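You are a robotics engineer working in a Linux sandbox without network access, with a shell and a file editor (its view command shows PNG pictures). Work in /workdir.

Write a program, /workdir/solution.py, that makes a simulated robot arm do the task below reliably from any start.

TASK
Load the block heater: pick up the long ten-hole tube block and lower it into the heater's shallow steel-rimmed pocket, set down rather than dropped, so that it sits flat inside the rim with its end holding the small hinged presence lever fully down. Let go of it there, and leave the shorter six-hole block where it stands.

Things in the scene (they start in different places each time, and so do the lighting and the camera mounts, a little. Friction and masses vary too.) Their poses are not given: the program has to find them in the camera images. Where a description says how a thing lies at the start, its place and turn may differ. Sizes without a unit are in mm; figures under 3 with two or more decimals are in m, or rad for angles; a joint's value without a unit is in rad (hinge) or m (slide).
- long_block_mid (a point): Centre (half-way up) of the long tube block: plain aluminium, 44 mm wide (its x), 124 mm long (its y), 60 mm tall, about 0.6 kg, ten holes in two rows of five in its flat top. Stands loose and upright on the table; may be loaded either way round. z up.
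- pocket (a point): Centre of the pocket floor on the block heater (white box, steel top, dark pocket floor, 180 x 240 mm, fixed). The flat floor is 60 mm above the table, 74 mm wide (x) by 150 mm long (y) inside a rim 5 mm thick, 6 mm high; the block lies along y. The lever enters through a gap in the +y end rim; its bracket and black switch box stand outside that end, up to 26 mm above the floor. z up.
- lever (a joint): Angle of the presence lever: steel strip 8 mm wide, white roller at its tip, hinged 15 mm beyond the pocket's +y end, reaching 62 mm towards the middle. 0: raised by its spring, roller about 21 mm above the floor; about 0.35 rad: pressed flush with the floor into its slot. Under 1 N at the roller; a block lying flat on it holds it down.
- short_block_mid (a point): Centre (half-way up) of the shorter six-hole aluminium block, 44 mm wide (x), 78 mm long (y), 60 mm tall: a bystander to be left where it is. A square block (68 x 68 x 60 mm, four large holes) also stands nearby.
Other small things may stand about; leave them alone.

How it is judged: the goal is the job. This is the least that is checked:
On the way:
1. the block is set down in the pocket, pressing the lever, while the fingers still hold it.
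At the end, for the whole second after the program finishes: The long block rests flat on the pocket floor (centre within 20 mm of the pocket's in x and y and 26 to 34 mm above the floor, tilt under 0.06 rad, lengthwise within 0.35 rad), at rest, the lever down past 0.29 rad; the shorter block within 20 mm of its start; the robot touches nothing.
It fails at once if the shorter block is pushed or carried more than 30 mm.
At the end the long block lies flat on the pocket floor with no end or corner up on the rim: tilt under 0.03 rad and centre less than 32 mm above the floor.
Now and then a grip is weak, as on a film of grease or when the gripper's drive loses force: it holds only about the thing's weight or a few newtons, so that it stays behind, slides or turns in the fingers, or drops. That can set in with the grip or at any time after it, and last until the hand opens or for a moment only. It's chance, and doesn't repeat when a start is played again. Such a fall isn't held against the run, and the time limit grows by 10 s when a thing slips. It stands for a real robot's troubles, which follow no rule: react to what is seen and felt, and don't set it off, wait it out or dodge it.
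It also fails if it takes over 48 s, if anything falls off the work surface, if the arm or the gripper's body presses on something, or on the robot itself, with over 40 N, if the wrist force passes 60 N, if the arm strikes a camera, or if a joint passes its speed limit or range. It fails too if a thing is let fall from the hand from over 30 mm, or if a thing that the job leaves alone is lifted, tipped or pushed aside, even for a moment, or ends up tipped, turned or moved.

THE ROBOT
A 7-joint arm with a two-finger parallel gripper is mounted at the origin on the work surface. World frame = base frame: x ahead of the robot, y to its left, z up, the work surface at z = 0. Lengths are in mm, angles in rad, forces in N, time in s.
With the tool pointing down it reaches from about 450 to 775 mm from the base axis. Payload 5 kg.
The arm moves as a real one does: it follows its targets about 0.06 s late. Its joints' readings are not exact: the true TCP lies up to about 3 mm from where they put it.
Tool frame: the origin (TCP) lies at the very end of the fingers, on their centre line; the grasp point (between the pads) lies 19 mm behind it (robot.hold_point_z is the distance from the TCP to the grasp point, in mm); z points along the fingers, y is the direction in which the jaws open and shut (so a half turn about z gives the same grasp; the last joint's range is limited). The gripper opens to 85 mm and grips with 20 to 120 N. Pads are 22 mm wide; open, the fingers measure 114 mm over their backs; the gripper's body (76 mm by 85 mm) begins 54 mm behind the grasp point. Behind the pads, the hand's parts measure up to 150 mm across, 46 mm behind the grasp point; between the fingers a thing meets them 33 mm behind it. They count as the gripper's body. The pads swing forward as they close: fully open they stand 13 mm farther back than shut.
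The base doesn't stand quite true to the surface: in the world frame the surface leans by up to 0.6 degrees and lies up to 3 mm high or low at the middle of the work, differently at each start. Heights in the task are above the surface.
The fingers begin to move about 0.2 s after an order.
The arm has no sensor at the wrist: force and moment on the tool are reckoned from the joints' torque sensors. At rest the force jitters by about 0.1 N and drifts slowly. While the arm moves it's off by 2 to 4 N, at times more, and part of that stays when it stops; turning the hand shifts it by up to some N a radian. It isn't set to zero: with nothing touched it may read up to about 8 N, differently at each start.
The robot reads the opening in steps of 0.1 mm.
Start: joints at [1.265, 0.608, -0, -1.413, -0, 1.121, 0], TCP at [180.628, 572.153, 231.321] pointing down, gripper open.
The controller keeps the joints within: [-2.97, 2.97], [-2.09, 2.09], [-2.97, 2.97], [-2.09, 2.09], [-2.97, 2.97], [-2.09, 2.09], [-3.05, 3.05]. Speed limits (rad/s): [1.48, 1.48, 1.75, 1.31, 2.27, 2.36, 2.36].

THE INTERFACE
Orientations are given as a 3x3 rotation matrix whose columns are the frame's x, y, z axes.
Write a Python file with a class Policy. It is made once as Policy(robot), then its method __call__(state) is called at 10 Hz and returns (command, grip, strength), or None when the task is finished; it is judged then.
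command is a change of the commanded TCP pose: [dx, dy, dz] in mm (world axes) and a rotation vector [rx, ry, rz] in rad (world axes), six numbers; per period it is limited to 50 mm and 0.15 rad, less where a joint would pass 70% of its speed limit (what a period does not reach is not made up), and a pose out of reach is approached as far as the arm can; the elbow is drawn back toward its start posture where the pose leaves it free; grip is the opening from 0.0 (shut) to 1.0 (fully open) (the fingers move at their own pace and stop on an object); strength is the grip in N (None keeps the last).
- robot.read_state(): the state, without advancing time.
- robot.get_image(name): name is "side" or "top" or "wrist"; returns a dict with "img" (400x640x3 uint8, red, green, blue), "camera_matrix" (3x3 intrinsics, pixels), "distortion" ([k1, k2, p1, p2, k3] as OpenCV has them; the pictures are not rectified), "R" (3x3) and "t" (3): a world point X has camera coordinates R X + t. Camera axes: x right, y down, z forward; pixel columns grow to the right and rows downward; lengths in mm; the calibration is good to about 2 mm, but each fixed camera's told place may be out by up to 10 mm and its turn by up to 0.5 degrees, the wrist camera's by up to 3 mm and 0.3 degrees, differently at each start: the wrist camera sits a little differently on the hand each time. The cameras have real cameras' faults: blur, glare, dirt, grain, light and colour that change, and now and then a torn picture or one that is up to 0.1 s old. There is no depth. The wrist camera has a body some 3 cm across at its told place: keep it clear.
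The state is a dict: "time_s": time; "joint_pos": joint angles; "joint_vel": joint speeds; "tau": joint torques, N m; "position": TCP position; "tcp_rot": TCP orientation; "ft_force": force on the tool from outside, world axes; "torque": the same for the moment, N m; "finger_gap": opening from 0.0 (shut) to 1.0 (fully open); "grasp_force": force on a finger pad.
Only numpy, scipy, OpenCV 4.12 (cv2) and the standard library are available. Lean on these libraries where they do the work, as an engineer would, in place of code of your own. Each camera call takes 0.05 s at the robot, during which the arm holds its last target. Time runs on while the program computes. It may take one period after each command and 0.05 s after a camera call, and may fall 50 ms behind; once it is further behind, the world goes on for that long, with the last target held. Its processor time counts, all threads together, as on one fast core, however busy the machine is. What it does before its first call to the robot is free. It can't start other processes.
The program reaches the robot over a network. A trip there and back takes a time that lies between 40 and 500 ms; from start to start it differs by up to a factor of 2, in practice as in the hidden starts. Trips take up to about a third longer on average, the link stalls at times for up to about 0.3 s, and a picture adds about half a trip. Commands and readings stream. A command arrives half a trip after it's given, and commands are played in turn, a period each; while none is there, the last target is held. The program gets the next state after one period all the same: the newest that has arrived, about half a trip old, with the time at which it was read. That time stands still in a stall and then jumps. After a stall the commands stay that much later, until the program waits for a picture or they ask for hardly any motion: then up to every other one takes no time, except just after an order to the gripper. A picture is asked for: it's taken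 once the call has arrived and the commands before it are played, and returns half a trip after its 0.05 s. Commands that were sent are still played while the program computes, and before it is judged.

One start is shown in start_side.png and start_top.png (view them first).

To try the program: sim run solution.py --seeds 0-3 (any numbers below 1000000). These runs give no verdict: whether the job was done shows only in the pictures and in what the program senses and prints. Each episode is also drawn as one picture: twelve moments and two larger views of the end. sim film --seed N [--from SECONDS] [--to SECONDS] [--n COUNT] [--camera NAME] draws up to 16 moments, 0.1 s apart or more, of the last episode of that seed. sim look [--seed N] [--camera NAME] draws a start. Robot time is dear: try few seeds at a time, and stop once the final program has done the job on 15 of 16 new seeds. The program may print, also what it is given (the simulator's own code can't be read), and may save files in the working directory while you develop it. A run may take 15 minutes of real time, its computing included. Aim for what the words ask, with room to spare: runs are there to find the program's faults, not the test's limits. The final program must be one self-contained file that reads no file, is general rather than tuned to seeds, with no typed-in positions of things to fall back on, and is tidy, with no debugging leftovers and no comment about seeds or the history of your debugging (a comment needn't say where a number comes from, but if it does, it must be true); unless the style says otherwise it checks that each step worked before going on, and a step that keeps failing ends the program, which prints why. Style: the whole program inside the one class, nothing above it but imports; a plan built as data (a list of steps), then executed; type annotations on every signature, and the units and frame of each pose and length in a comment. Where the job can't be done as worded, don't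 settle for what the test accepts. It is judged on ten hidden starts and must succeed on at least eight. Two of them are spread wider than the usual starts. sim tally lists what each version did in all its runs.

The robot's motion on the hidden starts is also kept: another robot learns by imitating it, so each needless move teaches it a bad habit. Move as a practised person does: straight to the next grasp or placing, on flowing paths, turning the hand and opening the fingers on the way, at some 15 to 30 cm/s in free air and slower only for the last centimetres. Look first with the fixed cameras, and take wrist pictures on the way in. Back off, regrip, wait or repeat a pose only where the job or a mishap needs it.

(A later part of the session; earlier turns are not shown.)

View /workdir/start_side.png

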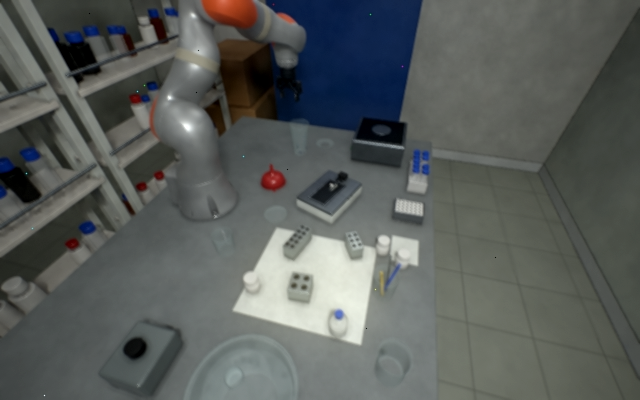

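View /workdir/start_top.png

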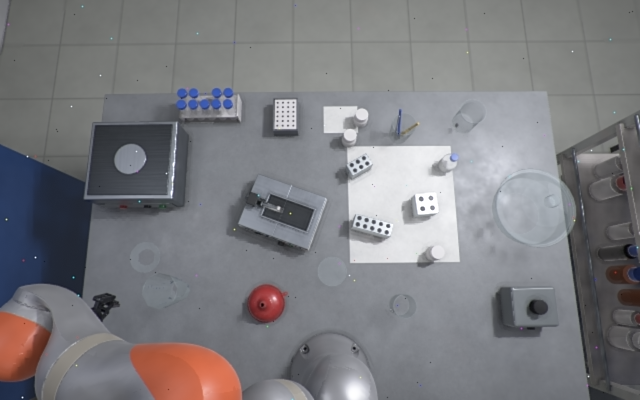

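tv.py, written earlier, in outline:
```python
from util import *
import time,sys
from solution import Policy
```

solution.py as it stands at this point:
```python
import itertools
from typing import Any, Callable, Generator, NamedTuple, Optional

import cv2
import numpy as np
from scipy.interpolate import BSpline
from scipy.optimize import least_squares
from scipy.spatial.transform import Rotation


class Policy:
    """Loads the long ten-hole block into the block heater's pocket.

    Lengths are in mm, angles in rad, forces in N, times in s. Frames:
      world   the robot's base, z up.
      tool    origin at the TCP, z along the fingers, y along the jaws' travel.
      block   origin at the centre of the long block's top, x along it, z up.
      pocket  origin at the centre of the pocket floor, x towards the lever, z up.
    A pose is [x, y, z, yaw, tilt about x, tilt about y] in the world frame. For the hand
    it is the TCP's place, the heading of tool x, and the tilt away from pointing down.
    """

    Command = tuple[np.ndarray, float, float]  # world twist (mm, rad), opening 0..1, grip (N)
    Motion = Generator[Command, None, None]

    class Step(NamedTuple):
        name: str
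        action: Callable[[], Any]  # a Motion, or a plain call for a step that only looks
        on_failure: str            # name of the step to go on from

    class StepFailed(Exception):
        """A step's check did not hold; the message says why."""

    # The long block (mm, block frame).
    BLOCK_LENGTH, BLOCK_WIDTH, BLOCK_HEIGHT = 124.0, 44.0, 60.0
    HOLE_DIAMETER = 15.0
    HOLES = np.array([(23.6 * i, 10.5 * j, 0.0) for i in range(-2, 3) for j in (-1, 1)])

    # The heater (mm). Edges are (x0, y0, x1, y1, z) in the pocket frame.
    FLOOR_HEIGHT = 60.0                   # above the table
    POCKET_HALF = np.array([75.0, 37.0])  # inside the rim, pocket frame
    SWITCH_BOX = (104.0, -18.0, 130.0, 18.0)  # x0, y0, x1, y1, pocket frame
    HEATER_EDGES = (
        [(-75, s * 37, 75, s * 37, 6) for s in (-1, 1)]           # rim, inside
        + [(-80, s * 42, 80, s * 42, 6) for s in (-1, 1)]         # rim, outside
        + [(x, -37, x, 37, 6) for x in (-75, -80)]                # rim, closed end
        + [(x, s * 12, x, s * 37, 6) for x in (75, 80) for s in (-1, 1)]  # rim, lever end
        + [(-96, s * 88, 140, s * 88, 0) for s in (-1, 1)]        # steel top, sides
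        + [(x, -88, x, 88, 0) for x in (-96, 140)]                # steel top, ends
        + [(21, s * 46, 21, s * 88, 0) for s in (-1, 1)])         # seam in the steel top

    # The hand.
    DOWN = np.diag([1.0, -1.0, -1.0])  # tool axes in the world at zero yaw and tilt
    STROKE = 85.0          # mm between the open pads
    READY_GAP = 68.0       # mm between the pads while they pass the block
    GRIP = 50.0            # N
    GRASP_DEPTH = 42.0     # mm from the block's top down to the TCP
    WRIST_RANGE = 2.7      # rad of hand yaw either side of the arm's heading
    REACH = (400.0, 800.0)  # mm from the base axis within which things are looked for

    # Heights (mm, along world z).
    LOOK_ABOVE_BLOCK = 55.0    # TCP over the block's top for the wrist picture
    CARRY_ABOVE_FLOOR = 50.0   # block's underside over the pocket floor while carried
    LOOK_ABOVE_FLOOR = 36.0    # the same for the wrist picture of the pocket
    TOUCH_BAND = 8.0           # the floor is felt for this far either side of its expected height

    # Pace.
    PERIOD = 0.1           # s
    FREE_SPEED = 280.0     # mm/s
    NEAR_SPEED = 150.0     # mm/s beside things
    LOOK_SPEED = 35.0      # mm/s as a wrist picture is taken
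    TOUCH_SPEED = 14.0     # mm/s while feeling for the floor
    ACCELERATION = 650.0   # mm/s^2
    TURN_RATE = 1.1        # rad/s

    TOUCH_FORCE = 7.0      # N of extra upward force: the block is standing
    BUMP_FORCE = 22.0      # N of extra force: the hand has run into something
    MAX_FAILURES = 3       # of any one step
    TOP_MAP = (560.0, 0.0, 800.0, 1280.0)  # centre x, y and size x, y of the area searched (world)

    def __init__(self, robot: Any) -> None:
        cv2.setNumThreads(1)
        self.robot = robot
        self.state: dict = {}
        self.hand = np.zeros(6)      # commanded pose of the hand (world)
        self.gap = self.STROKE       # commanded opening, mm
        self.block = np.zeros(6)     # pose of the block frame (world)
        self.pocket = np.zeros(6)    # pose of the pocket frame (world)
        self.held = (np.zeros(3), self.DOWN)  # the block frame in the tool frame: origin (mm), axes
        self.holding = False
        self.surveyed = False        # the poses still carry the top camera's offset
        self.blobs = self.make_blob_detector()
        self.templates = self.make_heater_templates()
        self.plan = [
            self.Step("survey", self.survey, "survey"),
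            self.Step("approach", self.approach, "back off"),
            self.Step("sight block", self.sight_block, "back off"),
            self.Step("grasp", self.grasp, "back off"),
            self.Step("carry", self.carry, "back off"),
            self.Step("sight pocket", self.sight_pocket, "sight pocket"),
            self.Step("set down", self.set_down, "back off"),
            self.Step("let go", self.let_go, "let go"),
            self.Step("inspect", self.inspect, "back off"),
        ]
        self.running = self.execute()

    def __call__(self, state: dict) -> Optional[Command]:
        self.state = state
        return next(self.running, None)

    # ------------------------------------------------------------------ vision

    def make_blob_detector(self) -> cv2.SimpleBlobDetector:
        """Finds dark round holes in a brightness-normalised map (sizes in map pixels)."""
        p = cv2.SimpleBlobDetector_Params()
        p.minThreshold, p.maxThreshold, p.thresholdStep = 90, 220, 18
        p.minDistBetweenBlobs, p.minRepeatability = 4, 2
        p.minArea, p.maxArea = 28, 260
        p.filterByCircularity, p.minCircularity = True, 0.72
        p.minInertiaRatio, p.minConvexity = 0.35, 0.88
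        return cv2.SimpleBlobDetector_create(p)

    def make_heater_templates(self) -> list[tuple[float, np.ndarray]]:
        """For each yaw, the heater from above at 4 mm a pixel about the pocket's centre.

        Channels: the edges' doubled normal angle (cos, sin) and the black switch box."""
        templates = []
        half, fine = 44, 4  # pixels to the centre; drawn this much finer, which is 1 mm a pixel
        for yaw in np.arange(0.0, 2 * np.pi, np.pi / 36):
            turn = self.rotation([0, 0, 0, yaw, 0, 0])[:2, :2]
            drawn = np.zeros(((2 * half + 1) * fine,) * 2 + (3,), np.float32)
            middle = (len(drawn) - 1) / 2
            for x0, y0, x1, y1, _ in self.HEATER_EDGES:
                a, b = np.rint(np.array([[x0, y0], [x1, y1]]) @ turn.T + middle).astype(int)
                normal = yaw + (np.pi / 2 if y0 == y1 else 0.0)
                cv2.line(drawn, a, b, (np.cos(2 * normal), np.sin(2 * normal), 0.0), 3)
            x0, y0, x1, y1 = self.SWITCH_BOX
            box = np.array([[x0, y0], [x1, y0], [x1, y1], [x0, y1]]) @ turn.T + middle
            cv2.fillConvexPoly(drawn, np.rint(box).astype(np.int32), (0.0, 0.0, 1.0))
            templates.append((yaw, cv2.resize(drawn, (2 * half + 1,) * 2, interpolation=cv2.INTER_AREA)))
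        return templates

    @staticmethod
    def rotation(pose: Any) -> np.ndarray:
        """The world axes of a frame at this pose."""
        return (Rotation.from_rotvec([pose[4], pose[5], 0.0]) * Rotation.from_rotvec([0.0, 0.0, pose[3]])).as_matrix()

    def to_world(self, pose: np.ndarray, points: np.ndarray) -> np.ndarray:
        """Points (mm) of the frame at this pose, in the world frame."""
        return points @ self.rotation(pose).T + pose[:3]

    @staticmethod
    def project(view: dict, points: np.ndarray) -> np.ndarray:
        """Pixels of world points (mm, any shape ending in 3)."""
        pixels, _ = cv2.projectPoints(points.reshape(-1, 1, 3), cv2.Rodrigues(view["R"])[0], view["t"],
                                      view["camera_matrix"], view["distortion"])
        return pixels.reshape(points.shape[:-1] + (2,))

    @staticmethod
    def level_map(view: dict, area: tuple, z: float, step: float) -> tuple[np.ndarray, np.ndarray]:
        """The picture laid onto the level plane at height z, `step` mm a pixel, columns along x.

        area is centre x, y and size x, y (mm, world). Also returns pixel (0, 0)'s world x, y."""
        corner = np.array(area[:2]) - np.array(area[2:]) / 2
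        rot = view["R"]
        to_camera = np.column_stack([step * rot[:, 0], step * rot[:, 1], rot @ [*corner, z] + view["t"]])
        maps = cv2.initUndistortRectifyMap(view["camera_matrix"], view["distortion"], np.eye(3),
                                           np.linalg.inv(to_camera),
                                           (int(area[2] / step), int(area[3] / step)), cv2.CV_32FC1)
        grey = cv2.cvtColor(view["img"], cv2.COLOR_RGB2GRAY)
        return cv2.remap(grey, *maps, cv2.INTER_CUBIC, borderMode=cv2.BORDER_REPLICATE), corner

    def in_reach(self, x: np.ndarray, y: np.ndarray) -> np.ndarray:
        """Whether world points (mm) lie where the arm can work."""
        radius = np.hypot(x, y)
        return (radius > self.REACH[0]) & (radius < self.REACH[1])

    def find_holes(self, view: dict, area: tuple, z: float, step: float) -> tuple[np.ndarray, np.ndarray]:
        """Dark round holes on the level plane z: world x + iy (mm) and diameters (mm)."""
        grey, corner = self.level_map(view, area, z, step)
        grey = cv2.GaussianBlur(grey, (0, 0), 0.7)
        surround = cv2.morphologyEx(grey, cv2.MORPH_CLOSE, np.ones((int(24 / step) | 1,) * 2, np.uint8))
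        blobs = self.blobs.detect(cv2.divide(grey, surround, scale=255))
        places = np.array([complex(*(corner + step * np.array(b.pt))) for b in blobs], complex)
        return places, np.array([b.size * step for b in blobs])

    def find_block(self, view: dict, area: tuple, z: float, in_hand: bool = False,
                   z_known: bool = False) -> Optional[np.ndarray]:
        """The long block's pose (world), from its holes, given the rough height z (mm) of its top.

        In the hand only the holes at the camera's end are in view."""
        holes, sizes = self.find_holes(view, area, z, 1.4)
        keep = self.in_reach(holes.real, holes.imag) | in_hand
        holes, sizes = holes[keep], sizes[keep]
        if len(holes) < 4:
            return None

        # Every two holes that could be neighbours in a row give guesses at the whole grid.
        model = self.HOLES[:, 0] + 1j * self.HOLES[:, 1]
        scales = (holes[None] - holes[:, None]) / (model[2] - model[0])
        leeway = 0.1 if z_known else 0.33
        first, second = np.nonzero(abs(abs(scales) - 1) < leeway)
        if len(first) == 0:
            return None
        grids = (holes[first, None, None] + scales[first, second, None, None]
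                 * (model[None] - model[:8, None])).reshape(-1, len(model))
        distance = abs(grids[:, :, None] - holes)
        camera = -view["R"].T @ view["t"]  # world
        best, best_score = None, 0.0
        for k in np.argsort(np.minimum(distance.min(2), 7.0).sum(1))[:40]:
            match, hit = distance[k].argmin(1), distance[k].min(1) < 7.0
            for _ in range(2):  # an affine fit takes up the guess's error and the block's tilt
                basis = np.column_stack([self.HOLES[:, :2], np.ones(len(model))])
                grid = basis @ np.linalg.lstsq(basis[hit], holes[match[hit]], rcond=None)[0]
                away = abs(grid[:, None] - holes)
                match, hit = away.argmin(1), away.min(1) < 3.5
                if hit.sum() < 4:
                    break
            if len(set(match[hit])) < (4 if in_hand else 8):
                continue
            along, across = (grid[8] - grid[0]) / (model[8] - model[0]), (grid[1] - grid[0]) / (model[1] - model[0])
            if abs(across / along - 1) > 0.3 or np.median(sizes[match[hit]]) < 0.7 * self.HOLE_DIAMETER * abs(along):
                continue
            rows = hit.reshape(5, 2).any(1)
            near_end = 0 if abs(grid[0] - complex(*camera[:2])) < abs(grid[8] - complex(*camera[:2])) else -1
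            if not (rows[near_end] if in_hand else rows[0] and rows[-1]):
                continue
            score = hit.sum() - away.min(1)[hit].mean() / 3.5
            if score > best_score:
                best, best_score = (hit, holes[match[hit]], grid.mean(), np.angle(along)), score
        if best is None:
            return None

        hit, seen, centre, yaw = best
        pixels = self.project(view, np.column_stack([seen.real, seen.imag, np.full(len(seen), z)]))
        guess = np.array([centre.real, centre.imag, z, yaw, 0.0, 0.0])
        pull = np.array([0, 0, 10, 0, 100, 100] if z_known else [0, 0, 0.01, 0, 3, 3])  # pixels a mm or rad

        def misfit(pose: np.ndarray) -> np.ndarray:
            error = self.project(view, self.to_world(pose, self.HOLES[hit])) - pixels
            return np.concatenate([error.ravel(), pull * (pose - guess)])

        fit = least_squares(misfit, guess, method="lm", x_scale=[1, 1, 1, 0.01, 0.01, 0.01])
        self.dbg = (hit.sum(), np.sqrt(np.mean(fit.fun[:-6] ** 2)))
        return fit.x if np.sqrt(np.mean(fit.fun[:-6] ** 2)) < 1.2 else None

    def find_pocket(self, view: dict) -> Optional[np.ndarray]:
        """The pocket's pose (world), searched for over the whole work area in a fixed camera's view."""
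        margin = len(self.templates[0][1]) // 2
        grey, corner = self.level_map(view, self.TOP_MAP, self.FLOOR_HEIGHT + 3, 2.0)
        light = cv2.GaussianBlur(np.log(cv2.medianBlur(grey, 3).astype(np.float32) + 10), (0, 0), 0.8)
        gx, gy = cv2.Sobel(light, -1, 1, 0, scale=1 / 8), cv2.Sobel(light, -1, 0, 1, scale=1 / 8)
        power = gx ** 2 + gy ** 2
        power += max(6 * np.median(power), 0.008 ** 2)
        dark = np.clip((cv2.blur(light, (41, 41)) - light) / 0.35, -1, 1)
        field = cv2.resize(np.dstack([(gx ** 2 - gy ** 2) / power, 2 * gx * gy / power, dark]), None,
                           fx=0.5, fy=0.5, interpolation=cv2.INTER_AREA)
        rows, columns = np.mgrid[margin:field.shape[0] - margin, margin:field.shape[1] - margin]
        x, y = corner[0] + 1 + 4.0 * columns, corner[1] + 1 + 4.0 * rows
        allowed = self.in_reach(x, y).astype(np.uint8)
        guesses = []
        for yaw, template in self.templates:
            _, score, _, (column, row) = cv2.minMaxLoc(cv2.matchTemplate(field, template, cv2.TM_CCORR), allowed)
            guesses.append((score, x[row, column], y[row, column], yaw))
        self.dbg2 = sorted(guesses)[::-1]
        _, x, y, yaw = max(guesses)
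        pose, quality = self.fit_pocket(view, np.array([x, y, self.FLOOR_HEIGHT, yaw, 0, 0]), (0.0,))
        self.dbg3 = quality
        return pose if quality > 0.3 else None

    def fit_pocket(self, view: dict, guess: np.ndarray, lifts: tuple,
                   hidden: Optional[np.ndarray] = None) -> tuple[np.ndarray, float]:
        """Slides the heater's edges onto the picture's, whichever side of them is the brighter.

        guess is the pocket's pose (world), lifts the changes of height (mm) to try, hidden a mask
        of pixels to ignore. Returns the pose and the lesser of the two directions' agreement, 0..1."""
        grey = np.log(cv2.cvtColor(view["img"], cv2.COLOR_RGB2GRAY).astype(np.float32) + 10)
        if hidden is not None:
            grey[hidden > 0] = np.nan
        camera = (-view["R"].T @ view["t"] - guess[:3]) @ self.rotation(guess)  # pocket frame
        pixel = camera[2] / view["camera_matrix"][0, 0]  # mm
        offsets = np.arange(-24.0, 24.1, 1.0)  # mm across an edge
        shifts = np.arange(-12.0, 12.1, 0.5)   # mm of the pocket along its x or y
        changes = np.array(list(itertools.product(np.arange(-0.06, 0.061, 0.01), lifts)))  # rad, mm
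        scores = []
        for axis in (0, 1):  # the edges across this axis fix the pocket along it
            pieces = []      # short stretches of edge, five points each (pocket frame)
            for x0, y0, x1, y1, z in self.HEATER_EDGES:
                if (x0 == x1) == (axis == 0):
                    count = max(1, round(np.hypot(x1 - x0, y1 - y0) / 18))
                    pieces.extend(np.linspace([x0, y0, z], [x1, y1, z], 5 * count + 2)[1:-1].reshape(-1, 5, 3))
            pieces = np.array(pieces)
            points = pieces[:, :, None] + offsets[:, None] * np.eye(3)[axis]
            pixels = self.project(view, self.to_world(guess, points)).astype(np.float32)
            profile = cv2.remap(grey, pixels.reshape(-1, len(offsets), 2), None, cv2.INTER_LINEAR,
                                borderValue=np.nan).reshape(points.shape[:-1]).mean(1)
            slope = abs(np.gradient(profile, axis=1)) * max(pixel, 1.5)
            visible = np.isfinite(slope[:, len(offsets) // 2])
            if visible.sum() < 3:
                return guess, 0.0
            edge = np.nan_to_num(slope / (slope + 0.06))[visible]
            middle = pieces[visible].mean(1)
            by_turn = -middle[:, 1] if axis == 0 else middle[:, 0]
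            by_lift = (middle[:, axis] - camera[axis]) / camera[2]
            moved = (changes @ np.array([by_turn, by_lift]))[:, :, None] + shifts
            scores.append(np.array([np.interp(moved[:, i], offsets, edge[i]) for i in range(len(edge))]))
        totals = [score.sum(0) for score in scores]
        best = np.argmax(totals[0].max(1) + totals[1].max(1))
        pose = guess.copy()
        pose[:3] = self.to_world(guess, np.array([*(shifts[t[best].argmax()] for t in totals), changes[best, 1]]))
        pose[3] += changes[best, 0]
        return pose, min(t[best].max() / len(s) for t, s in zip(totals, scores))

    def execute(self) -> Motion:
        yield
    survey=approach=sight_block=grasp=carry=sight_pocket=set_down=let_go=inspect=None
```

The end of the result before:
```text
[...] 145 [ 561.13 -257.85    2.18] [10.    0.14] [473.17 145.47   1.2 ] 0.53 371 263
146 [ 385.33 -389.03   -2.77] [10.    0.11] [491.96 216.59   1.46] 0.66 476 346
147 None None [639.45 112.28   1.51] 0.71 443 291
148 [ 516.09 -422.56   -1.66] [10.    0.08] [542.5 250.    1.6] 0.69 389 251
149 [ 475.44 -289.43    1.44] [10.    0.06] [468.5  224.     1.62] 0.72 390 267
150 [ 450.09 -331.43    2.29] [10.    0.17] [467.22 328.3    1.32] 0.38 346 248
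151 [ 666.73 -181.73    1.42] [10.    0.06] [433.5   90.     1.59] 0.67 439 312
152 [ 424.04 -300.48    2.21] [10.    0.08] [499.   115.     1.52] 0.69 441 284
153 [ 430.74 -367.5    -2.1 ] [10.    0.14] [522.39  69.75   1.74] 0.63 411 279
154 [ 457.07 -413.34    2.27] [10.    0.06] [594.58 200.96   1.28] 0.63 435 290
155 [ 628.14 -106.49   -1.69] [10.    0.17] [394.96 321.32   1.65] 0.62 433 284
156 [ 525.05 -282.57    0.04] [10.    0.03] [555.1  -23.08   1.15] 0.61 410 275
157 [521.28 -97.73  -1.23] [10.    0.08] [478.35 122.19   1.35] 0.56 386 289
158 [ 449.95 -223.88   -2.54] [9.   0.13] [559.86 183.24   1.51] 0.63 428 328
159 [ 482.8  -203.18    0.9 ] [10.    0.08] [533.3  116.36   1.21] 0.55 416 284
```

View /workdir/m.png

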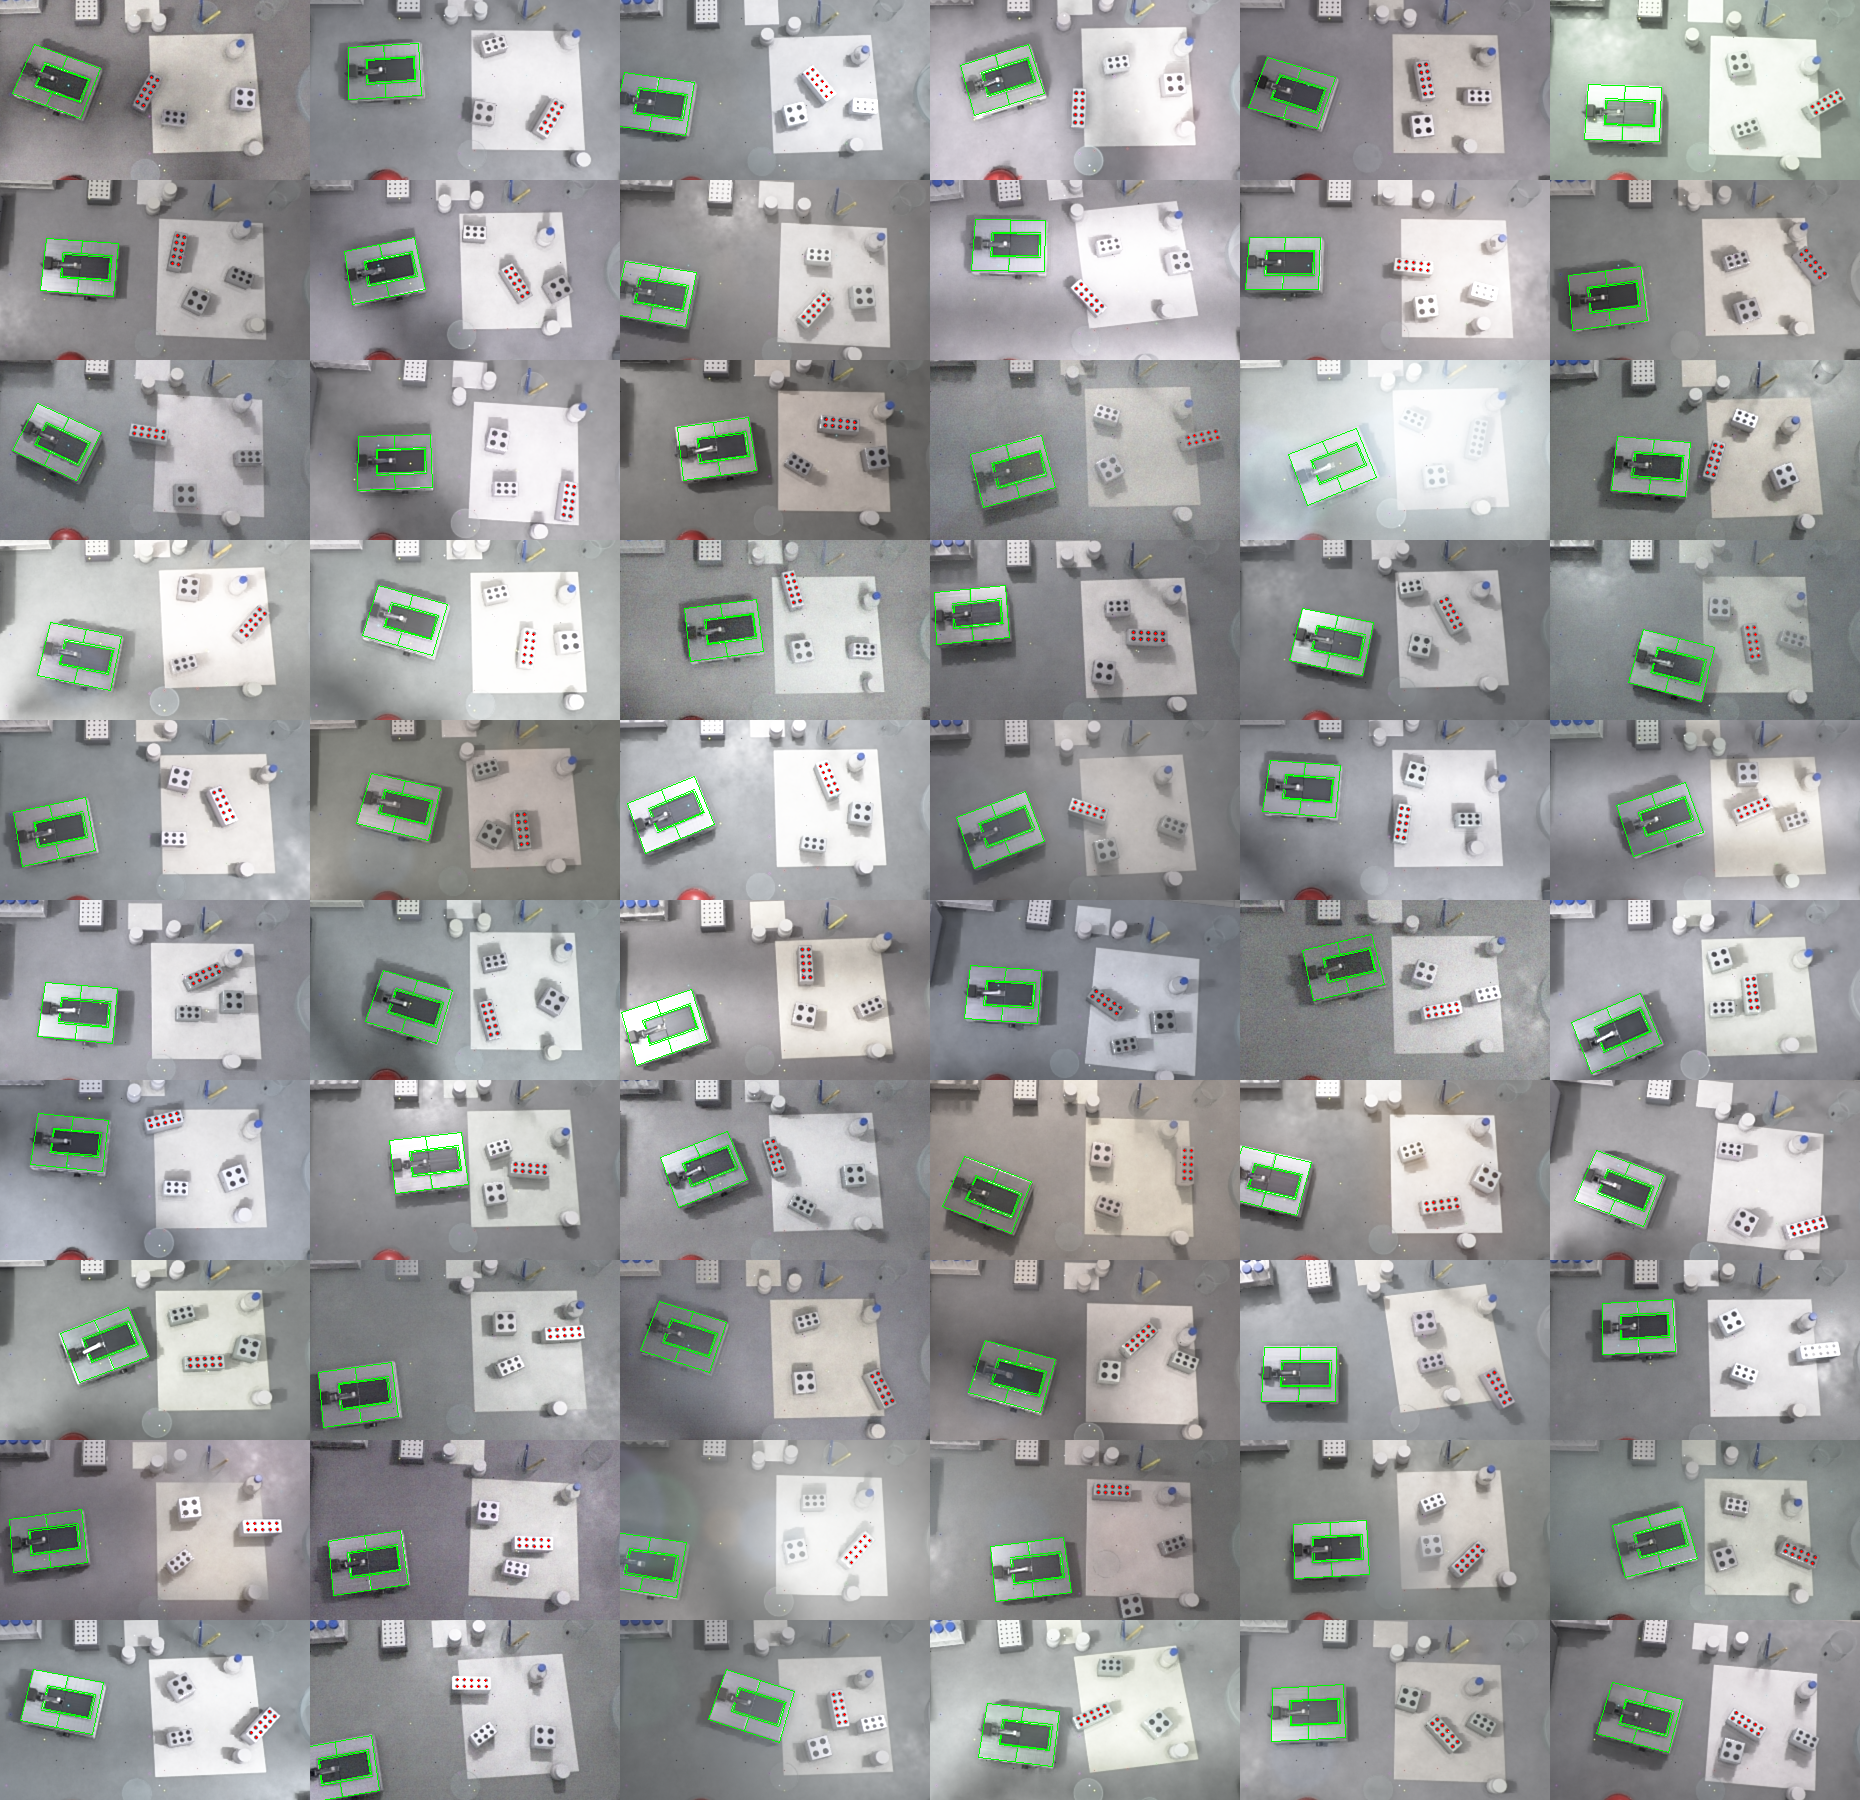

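```bash
cd /workdir; python - <<'E'
import re
s=open('solution.py').read()
s=s.replace("p.minThreshold, p.maxThreshold, p.thresholdStep = 90, 220, 18","p.minThreshold, p.maxThreshold, p.thresholdStep = 90, 246, 11")
s=s.replace("p.minArea, p.maxArea = 28, 260","p.minArea, p.maxArea = 18, 260")
s=s.replace("< 0.7 * self.HOLE_DIAMETER","< 0.55 * self.HOLE_DIAMETER")
s=s.replace("from scipy.interpolate","from scipy import fft\nfrom scipy.interpolate")
a=s.index("    def make_heater_templates"); b=s.index("    @staticmethod\n    def rotation")
s=s[:a]+'''    def make_heater_templates(self) -> list[tuple[float, np.ndarray]]:
        """For each yaw, the spectrum of the heater drawn from above at 4 mm a pixel, ready to correlate.

        Channels: the edges' doubled normal angle (cos, sin) and the black switch box."""
        templates = []
        half = 44  # pixels from the drawing's border to the pocket's centre
        shape = (int(self.TOP_MAP[3] / 4), int(self.TOP_MAP[2] / 4), 3)
        for yaw in np.arange(0.0, 2 * np.pi, np.pi / 36):
            turn = self.rotation([0, 0, 0, yaw, 0, 0])[:2, :2]
            drawn = np.zeros((4 * (2 * half + 1),) * 2 + (3,), np.float32)  # 1 mm a pixel
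            middle = (len(drawn) - 1) / 2
            for x0, y0, x1, y1, _ in self.HEATER_EDGES:
                a, b = np.rint(np.array([[x0, y0], [x1, y1]]) @ turn.T + middle).astype(int)
                normal = yaw + (np.pi / 2 if y0 == y1 else 0.0)
                cv2.line(drawn, a, b, (np.cos(2 * normal), np.sin(2 * normal), 0.0), 3)
            x0, y0, x1, y1 = self.SWITCH_BOX
            box = np.array([[x0, y0], [x1, y0], [x1, y1], [x0, y1]]) @ turn.T + middle
            cv2.fillConvexPoly(drawn, np.rint(box).astype(np.int32), (0.0, 0.0, 1.0))
            padded = np.zeros(shape, np.float32)
            padded[:2 * half + 1, :2 * half + 1] = cv2.resize(drawn, None, fx=0.25, fy=0.25,
                                                              interpolation=cv2.INTER_AREA)
            centred = np.roll(padded, (-half, -half), (0, 1))
            templates.append((yaw, fft.rfft2(centred.transpose(2, 0, 1)).conj()))
        return templates

'''+s[b:]
s=s.replace("        margin = len(self.templates[0][1]) // 2\n","")
s=s.replace("np.mgrid[margin:field.shape[0] - margin, margin:field.shape[1] - margin]","np.indices(field.shape[:2])")
s=s.replace("""        guesses = []
        for yaw, template in self.templates:
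            _, score, _, (column, row) = cv2.minMaxLoc(cv2.matchTemplate(field, template, cv2.TM_CCORR), allowed)
""","""        spectrum = fft.rfft2(field.transpose(2, 0, 1))
        guesses = []
        for yaw, template in self.templates:
            _, score, _, (column, row) = cv2.minMaxLoc(fft.irfft2((spectrum * template).sum(0)), allowed)
""")
open('solution.py','w').write(s)
E
for s in $(seq 160 219); do f=$(sim look --seed $s --camera top | sed 's/picture: //'); mv $f d/top_$s.png; done
cat > tv2.py <<'E'
from tv import *
o,l=pickle.load(open(sorted(glob.glob('d/p1*'))[0],'rb')); c=o[0][1]
ims=[]
for f in sorted(glob.glob('d/top_*')):
    c=dict(c,img=cv2.imread(f)[...,::-1].copy())
    P.dbg=None;t=time.time()
    b=P.find_block(c,P.TOP_MAP,60,z_known=True);t1=time.time(); p=P.find_pocket(c);t2=time.time()
    g=P.dbg2; other=next(x for x in g if np.hypot(x[1]-g[0][1],x[2]-g[0][2])>25 or abs(np.sin((x[3]-g[0][3])/2))>.2)
    if b is None or p is None or P.dbg[0]<10 or P.dbg3<.45 or other[0]>.8*g[0][0]: print(f[6:9],b if b is None else b[[0,1,3]],np.array(P.dbg),p if p is None else p[[0,1,3]],round(P.dbg3,2),round(g[0][0]),round(other[0]),t1-t,t2-t1)
    if b is None: continue
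    im=rect(c,b[0],b[1],b[3],200,200,1.3,60).copy()
    for s in(-1,1): cv2.rectangle(im,(int(76-11/1.3),int(76+s*29/1.3)),(int(76+11/1.3),int(76+s*43.5/1.3)),(255,0,0),1)
    cv2.putText(im,f[6:9],(2,12),0,.45,(255,255,0)); ims.append(im)
ims+=[ims[0]*0]*(120-len(ims))
cv2.imwrite('m.png',np.vstack([np.hstack(ims[i:i+12]) for i in range(0,120,12)])[...,::-1])
E
python tv2.py
```

View /workdir/m.png

```text
108 [ 405.41 -177.38   -0.79] [9.   0.07] [469.   309.     1.37] 0.61 410 277 0.023370027542114258 0.05633687973022461
116 [ 562.39 -325.94    2.87] [10.    0.19] [498.88 121.68   1.92] 0.4 358 251 0.027728557586669922 0.05861091613769531
150 [ 459.4  -314.87   -0.78] [10.    0.09] [435.75 339.7    1.39] 0.42 346 237 0.020326852798461914 0.05476522445678711
165 None None [496.77 116.46   1.86] 0.63 416 282 0.01816272735595703 0.05004549026489258
174 [ 356.35 -266.84    3.11] [10.    0.04] [522.49 284.87   1.47] 0.73 448 370 0.02359771728515625 0.05239272117614746
179 None None [529.78 241.05   1.17] 0.61 425 280 0.018263578414916992 0.05160117149353027
180 [ 662.88 -128.52    0.78] [10.    0.14] [601.  149.    1.4] 0.4 356 234 0.0239102840423584 0.0582733154296875
192 None None [536.58 264.09   1.16] 0.61 416 284 0.018348217010498047 0.049756526947021484
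195 [ 384.9  -221.6     0.03] [9.   0.04] [509.35 220.39   1.32] 0.72 476 373 0.023856163024902344 0.05218315124511719
204 [425.97 -76.49  -0.76] [9.   0.06] [563.67 225.32   1.32] 0.67 397 291 0.026597976684570312 0.052351951599121094
211 [ 542.72 -155.94   -2.38] [10.    0.09] [530.13 127.59   1.62] 0.38 280 206 0.02266860008239746 0.05228614807128906
214 None None [507.38 147.71   1.83] 0.63 433 293 0.020056486129760742 0.05299639701843262
```

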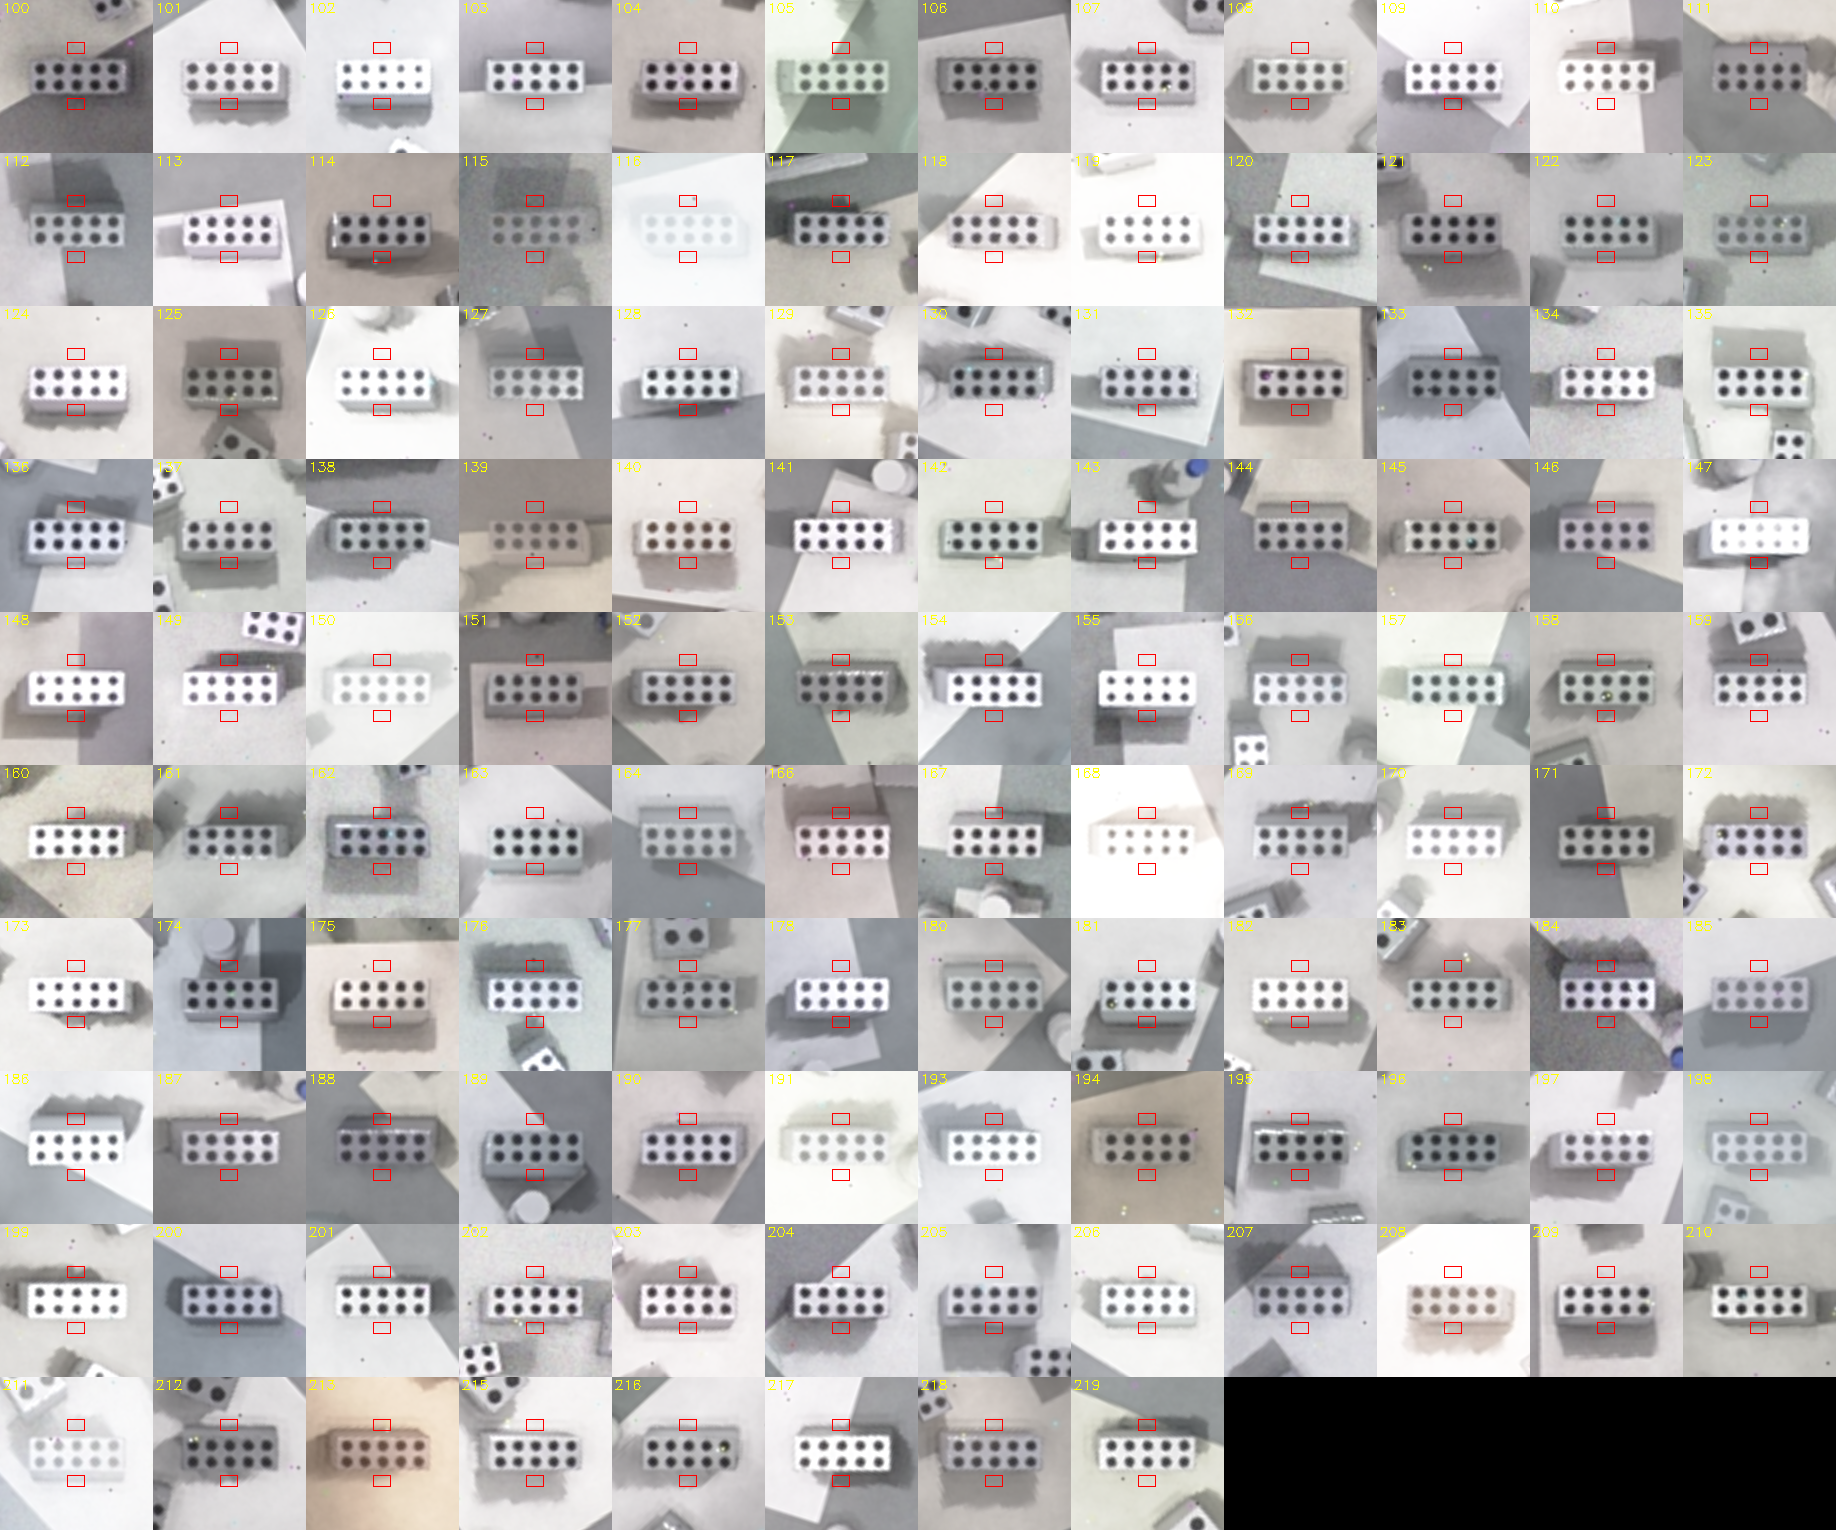

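```bash
cd /workdir; cat > tv3.py <<'E'
from tv import *
o,l=pickle.load(open(sorted(glob.glob('d/p1*'))[0],'rb')); c=o[0][1]
ims=[]
for s in (165,179,192,214):
    c=dict(c,img=cv2.imread(f'd/top_{s}.png')[...,::-1].copy())
    h,z=P.find_holes(c,P.TOP_MAP,60,1.4)
    im=cv2.resize(c['img'],None,fx=3,fy=3,interpolation=cv2.INTER_CUBIC)
    for q,k in zip(proj(c,np.c_[h.real,h.imag,0*z+60]),P.in_reach(h.real,h.imag)): cv2.circle(im,np.rint(q*3+1).astype(int),2,(255,0,0) if k else (0,255,0),-1)
    ims.append(im[330:930,900:1600])
cv2.imwrite('m.png',np.vstack([np.hstack(ims[:2]),np.hstack(ims[2:])])[...,::-1])
E
python tv3.py
```

View /workdir/m.png

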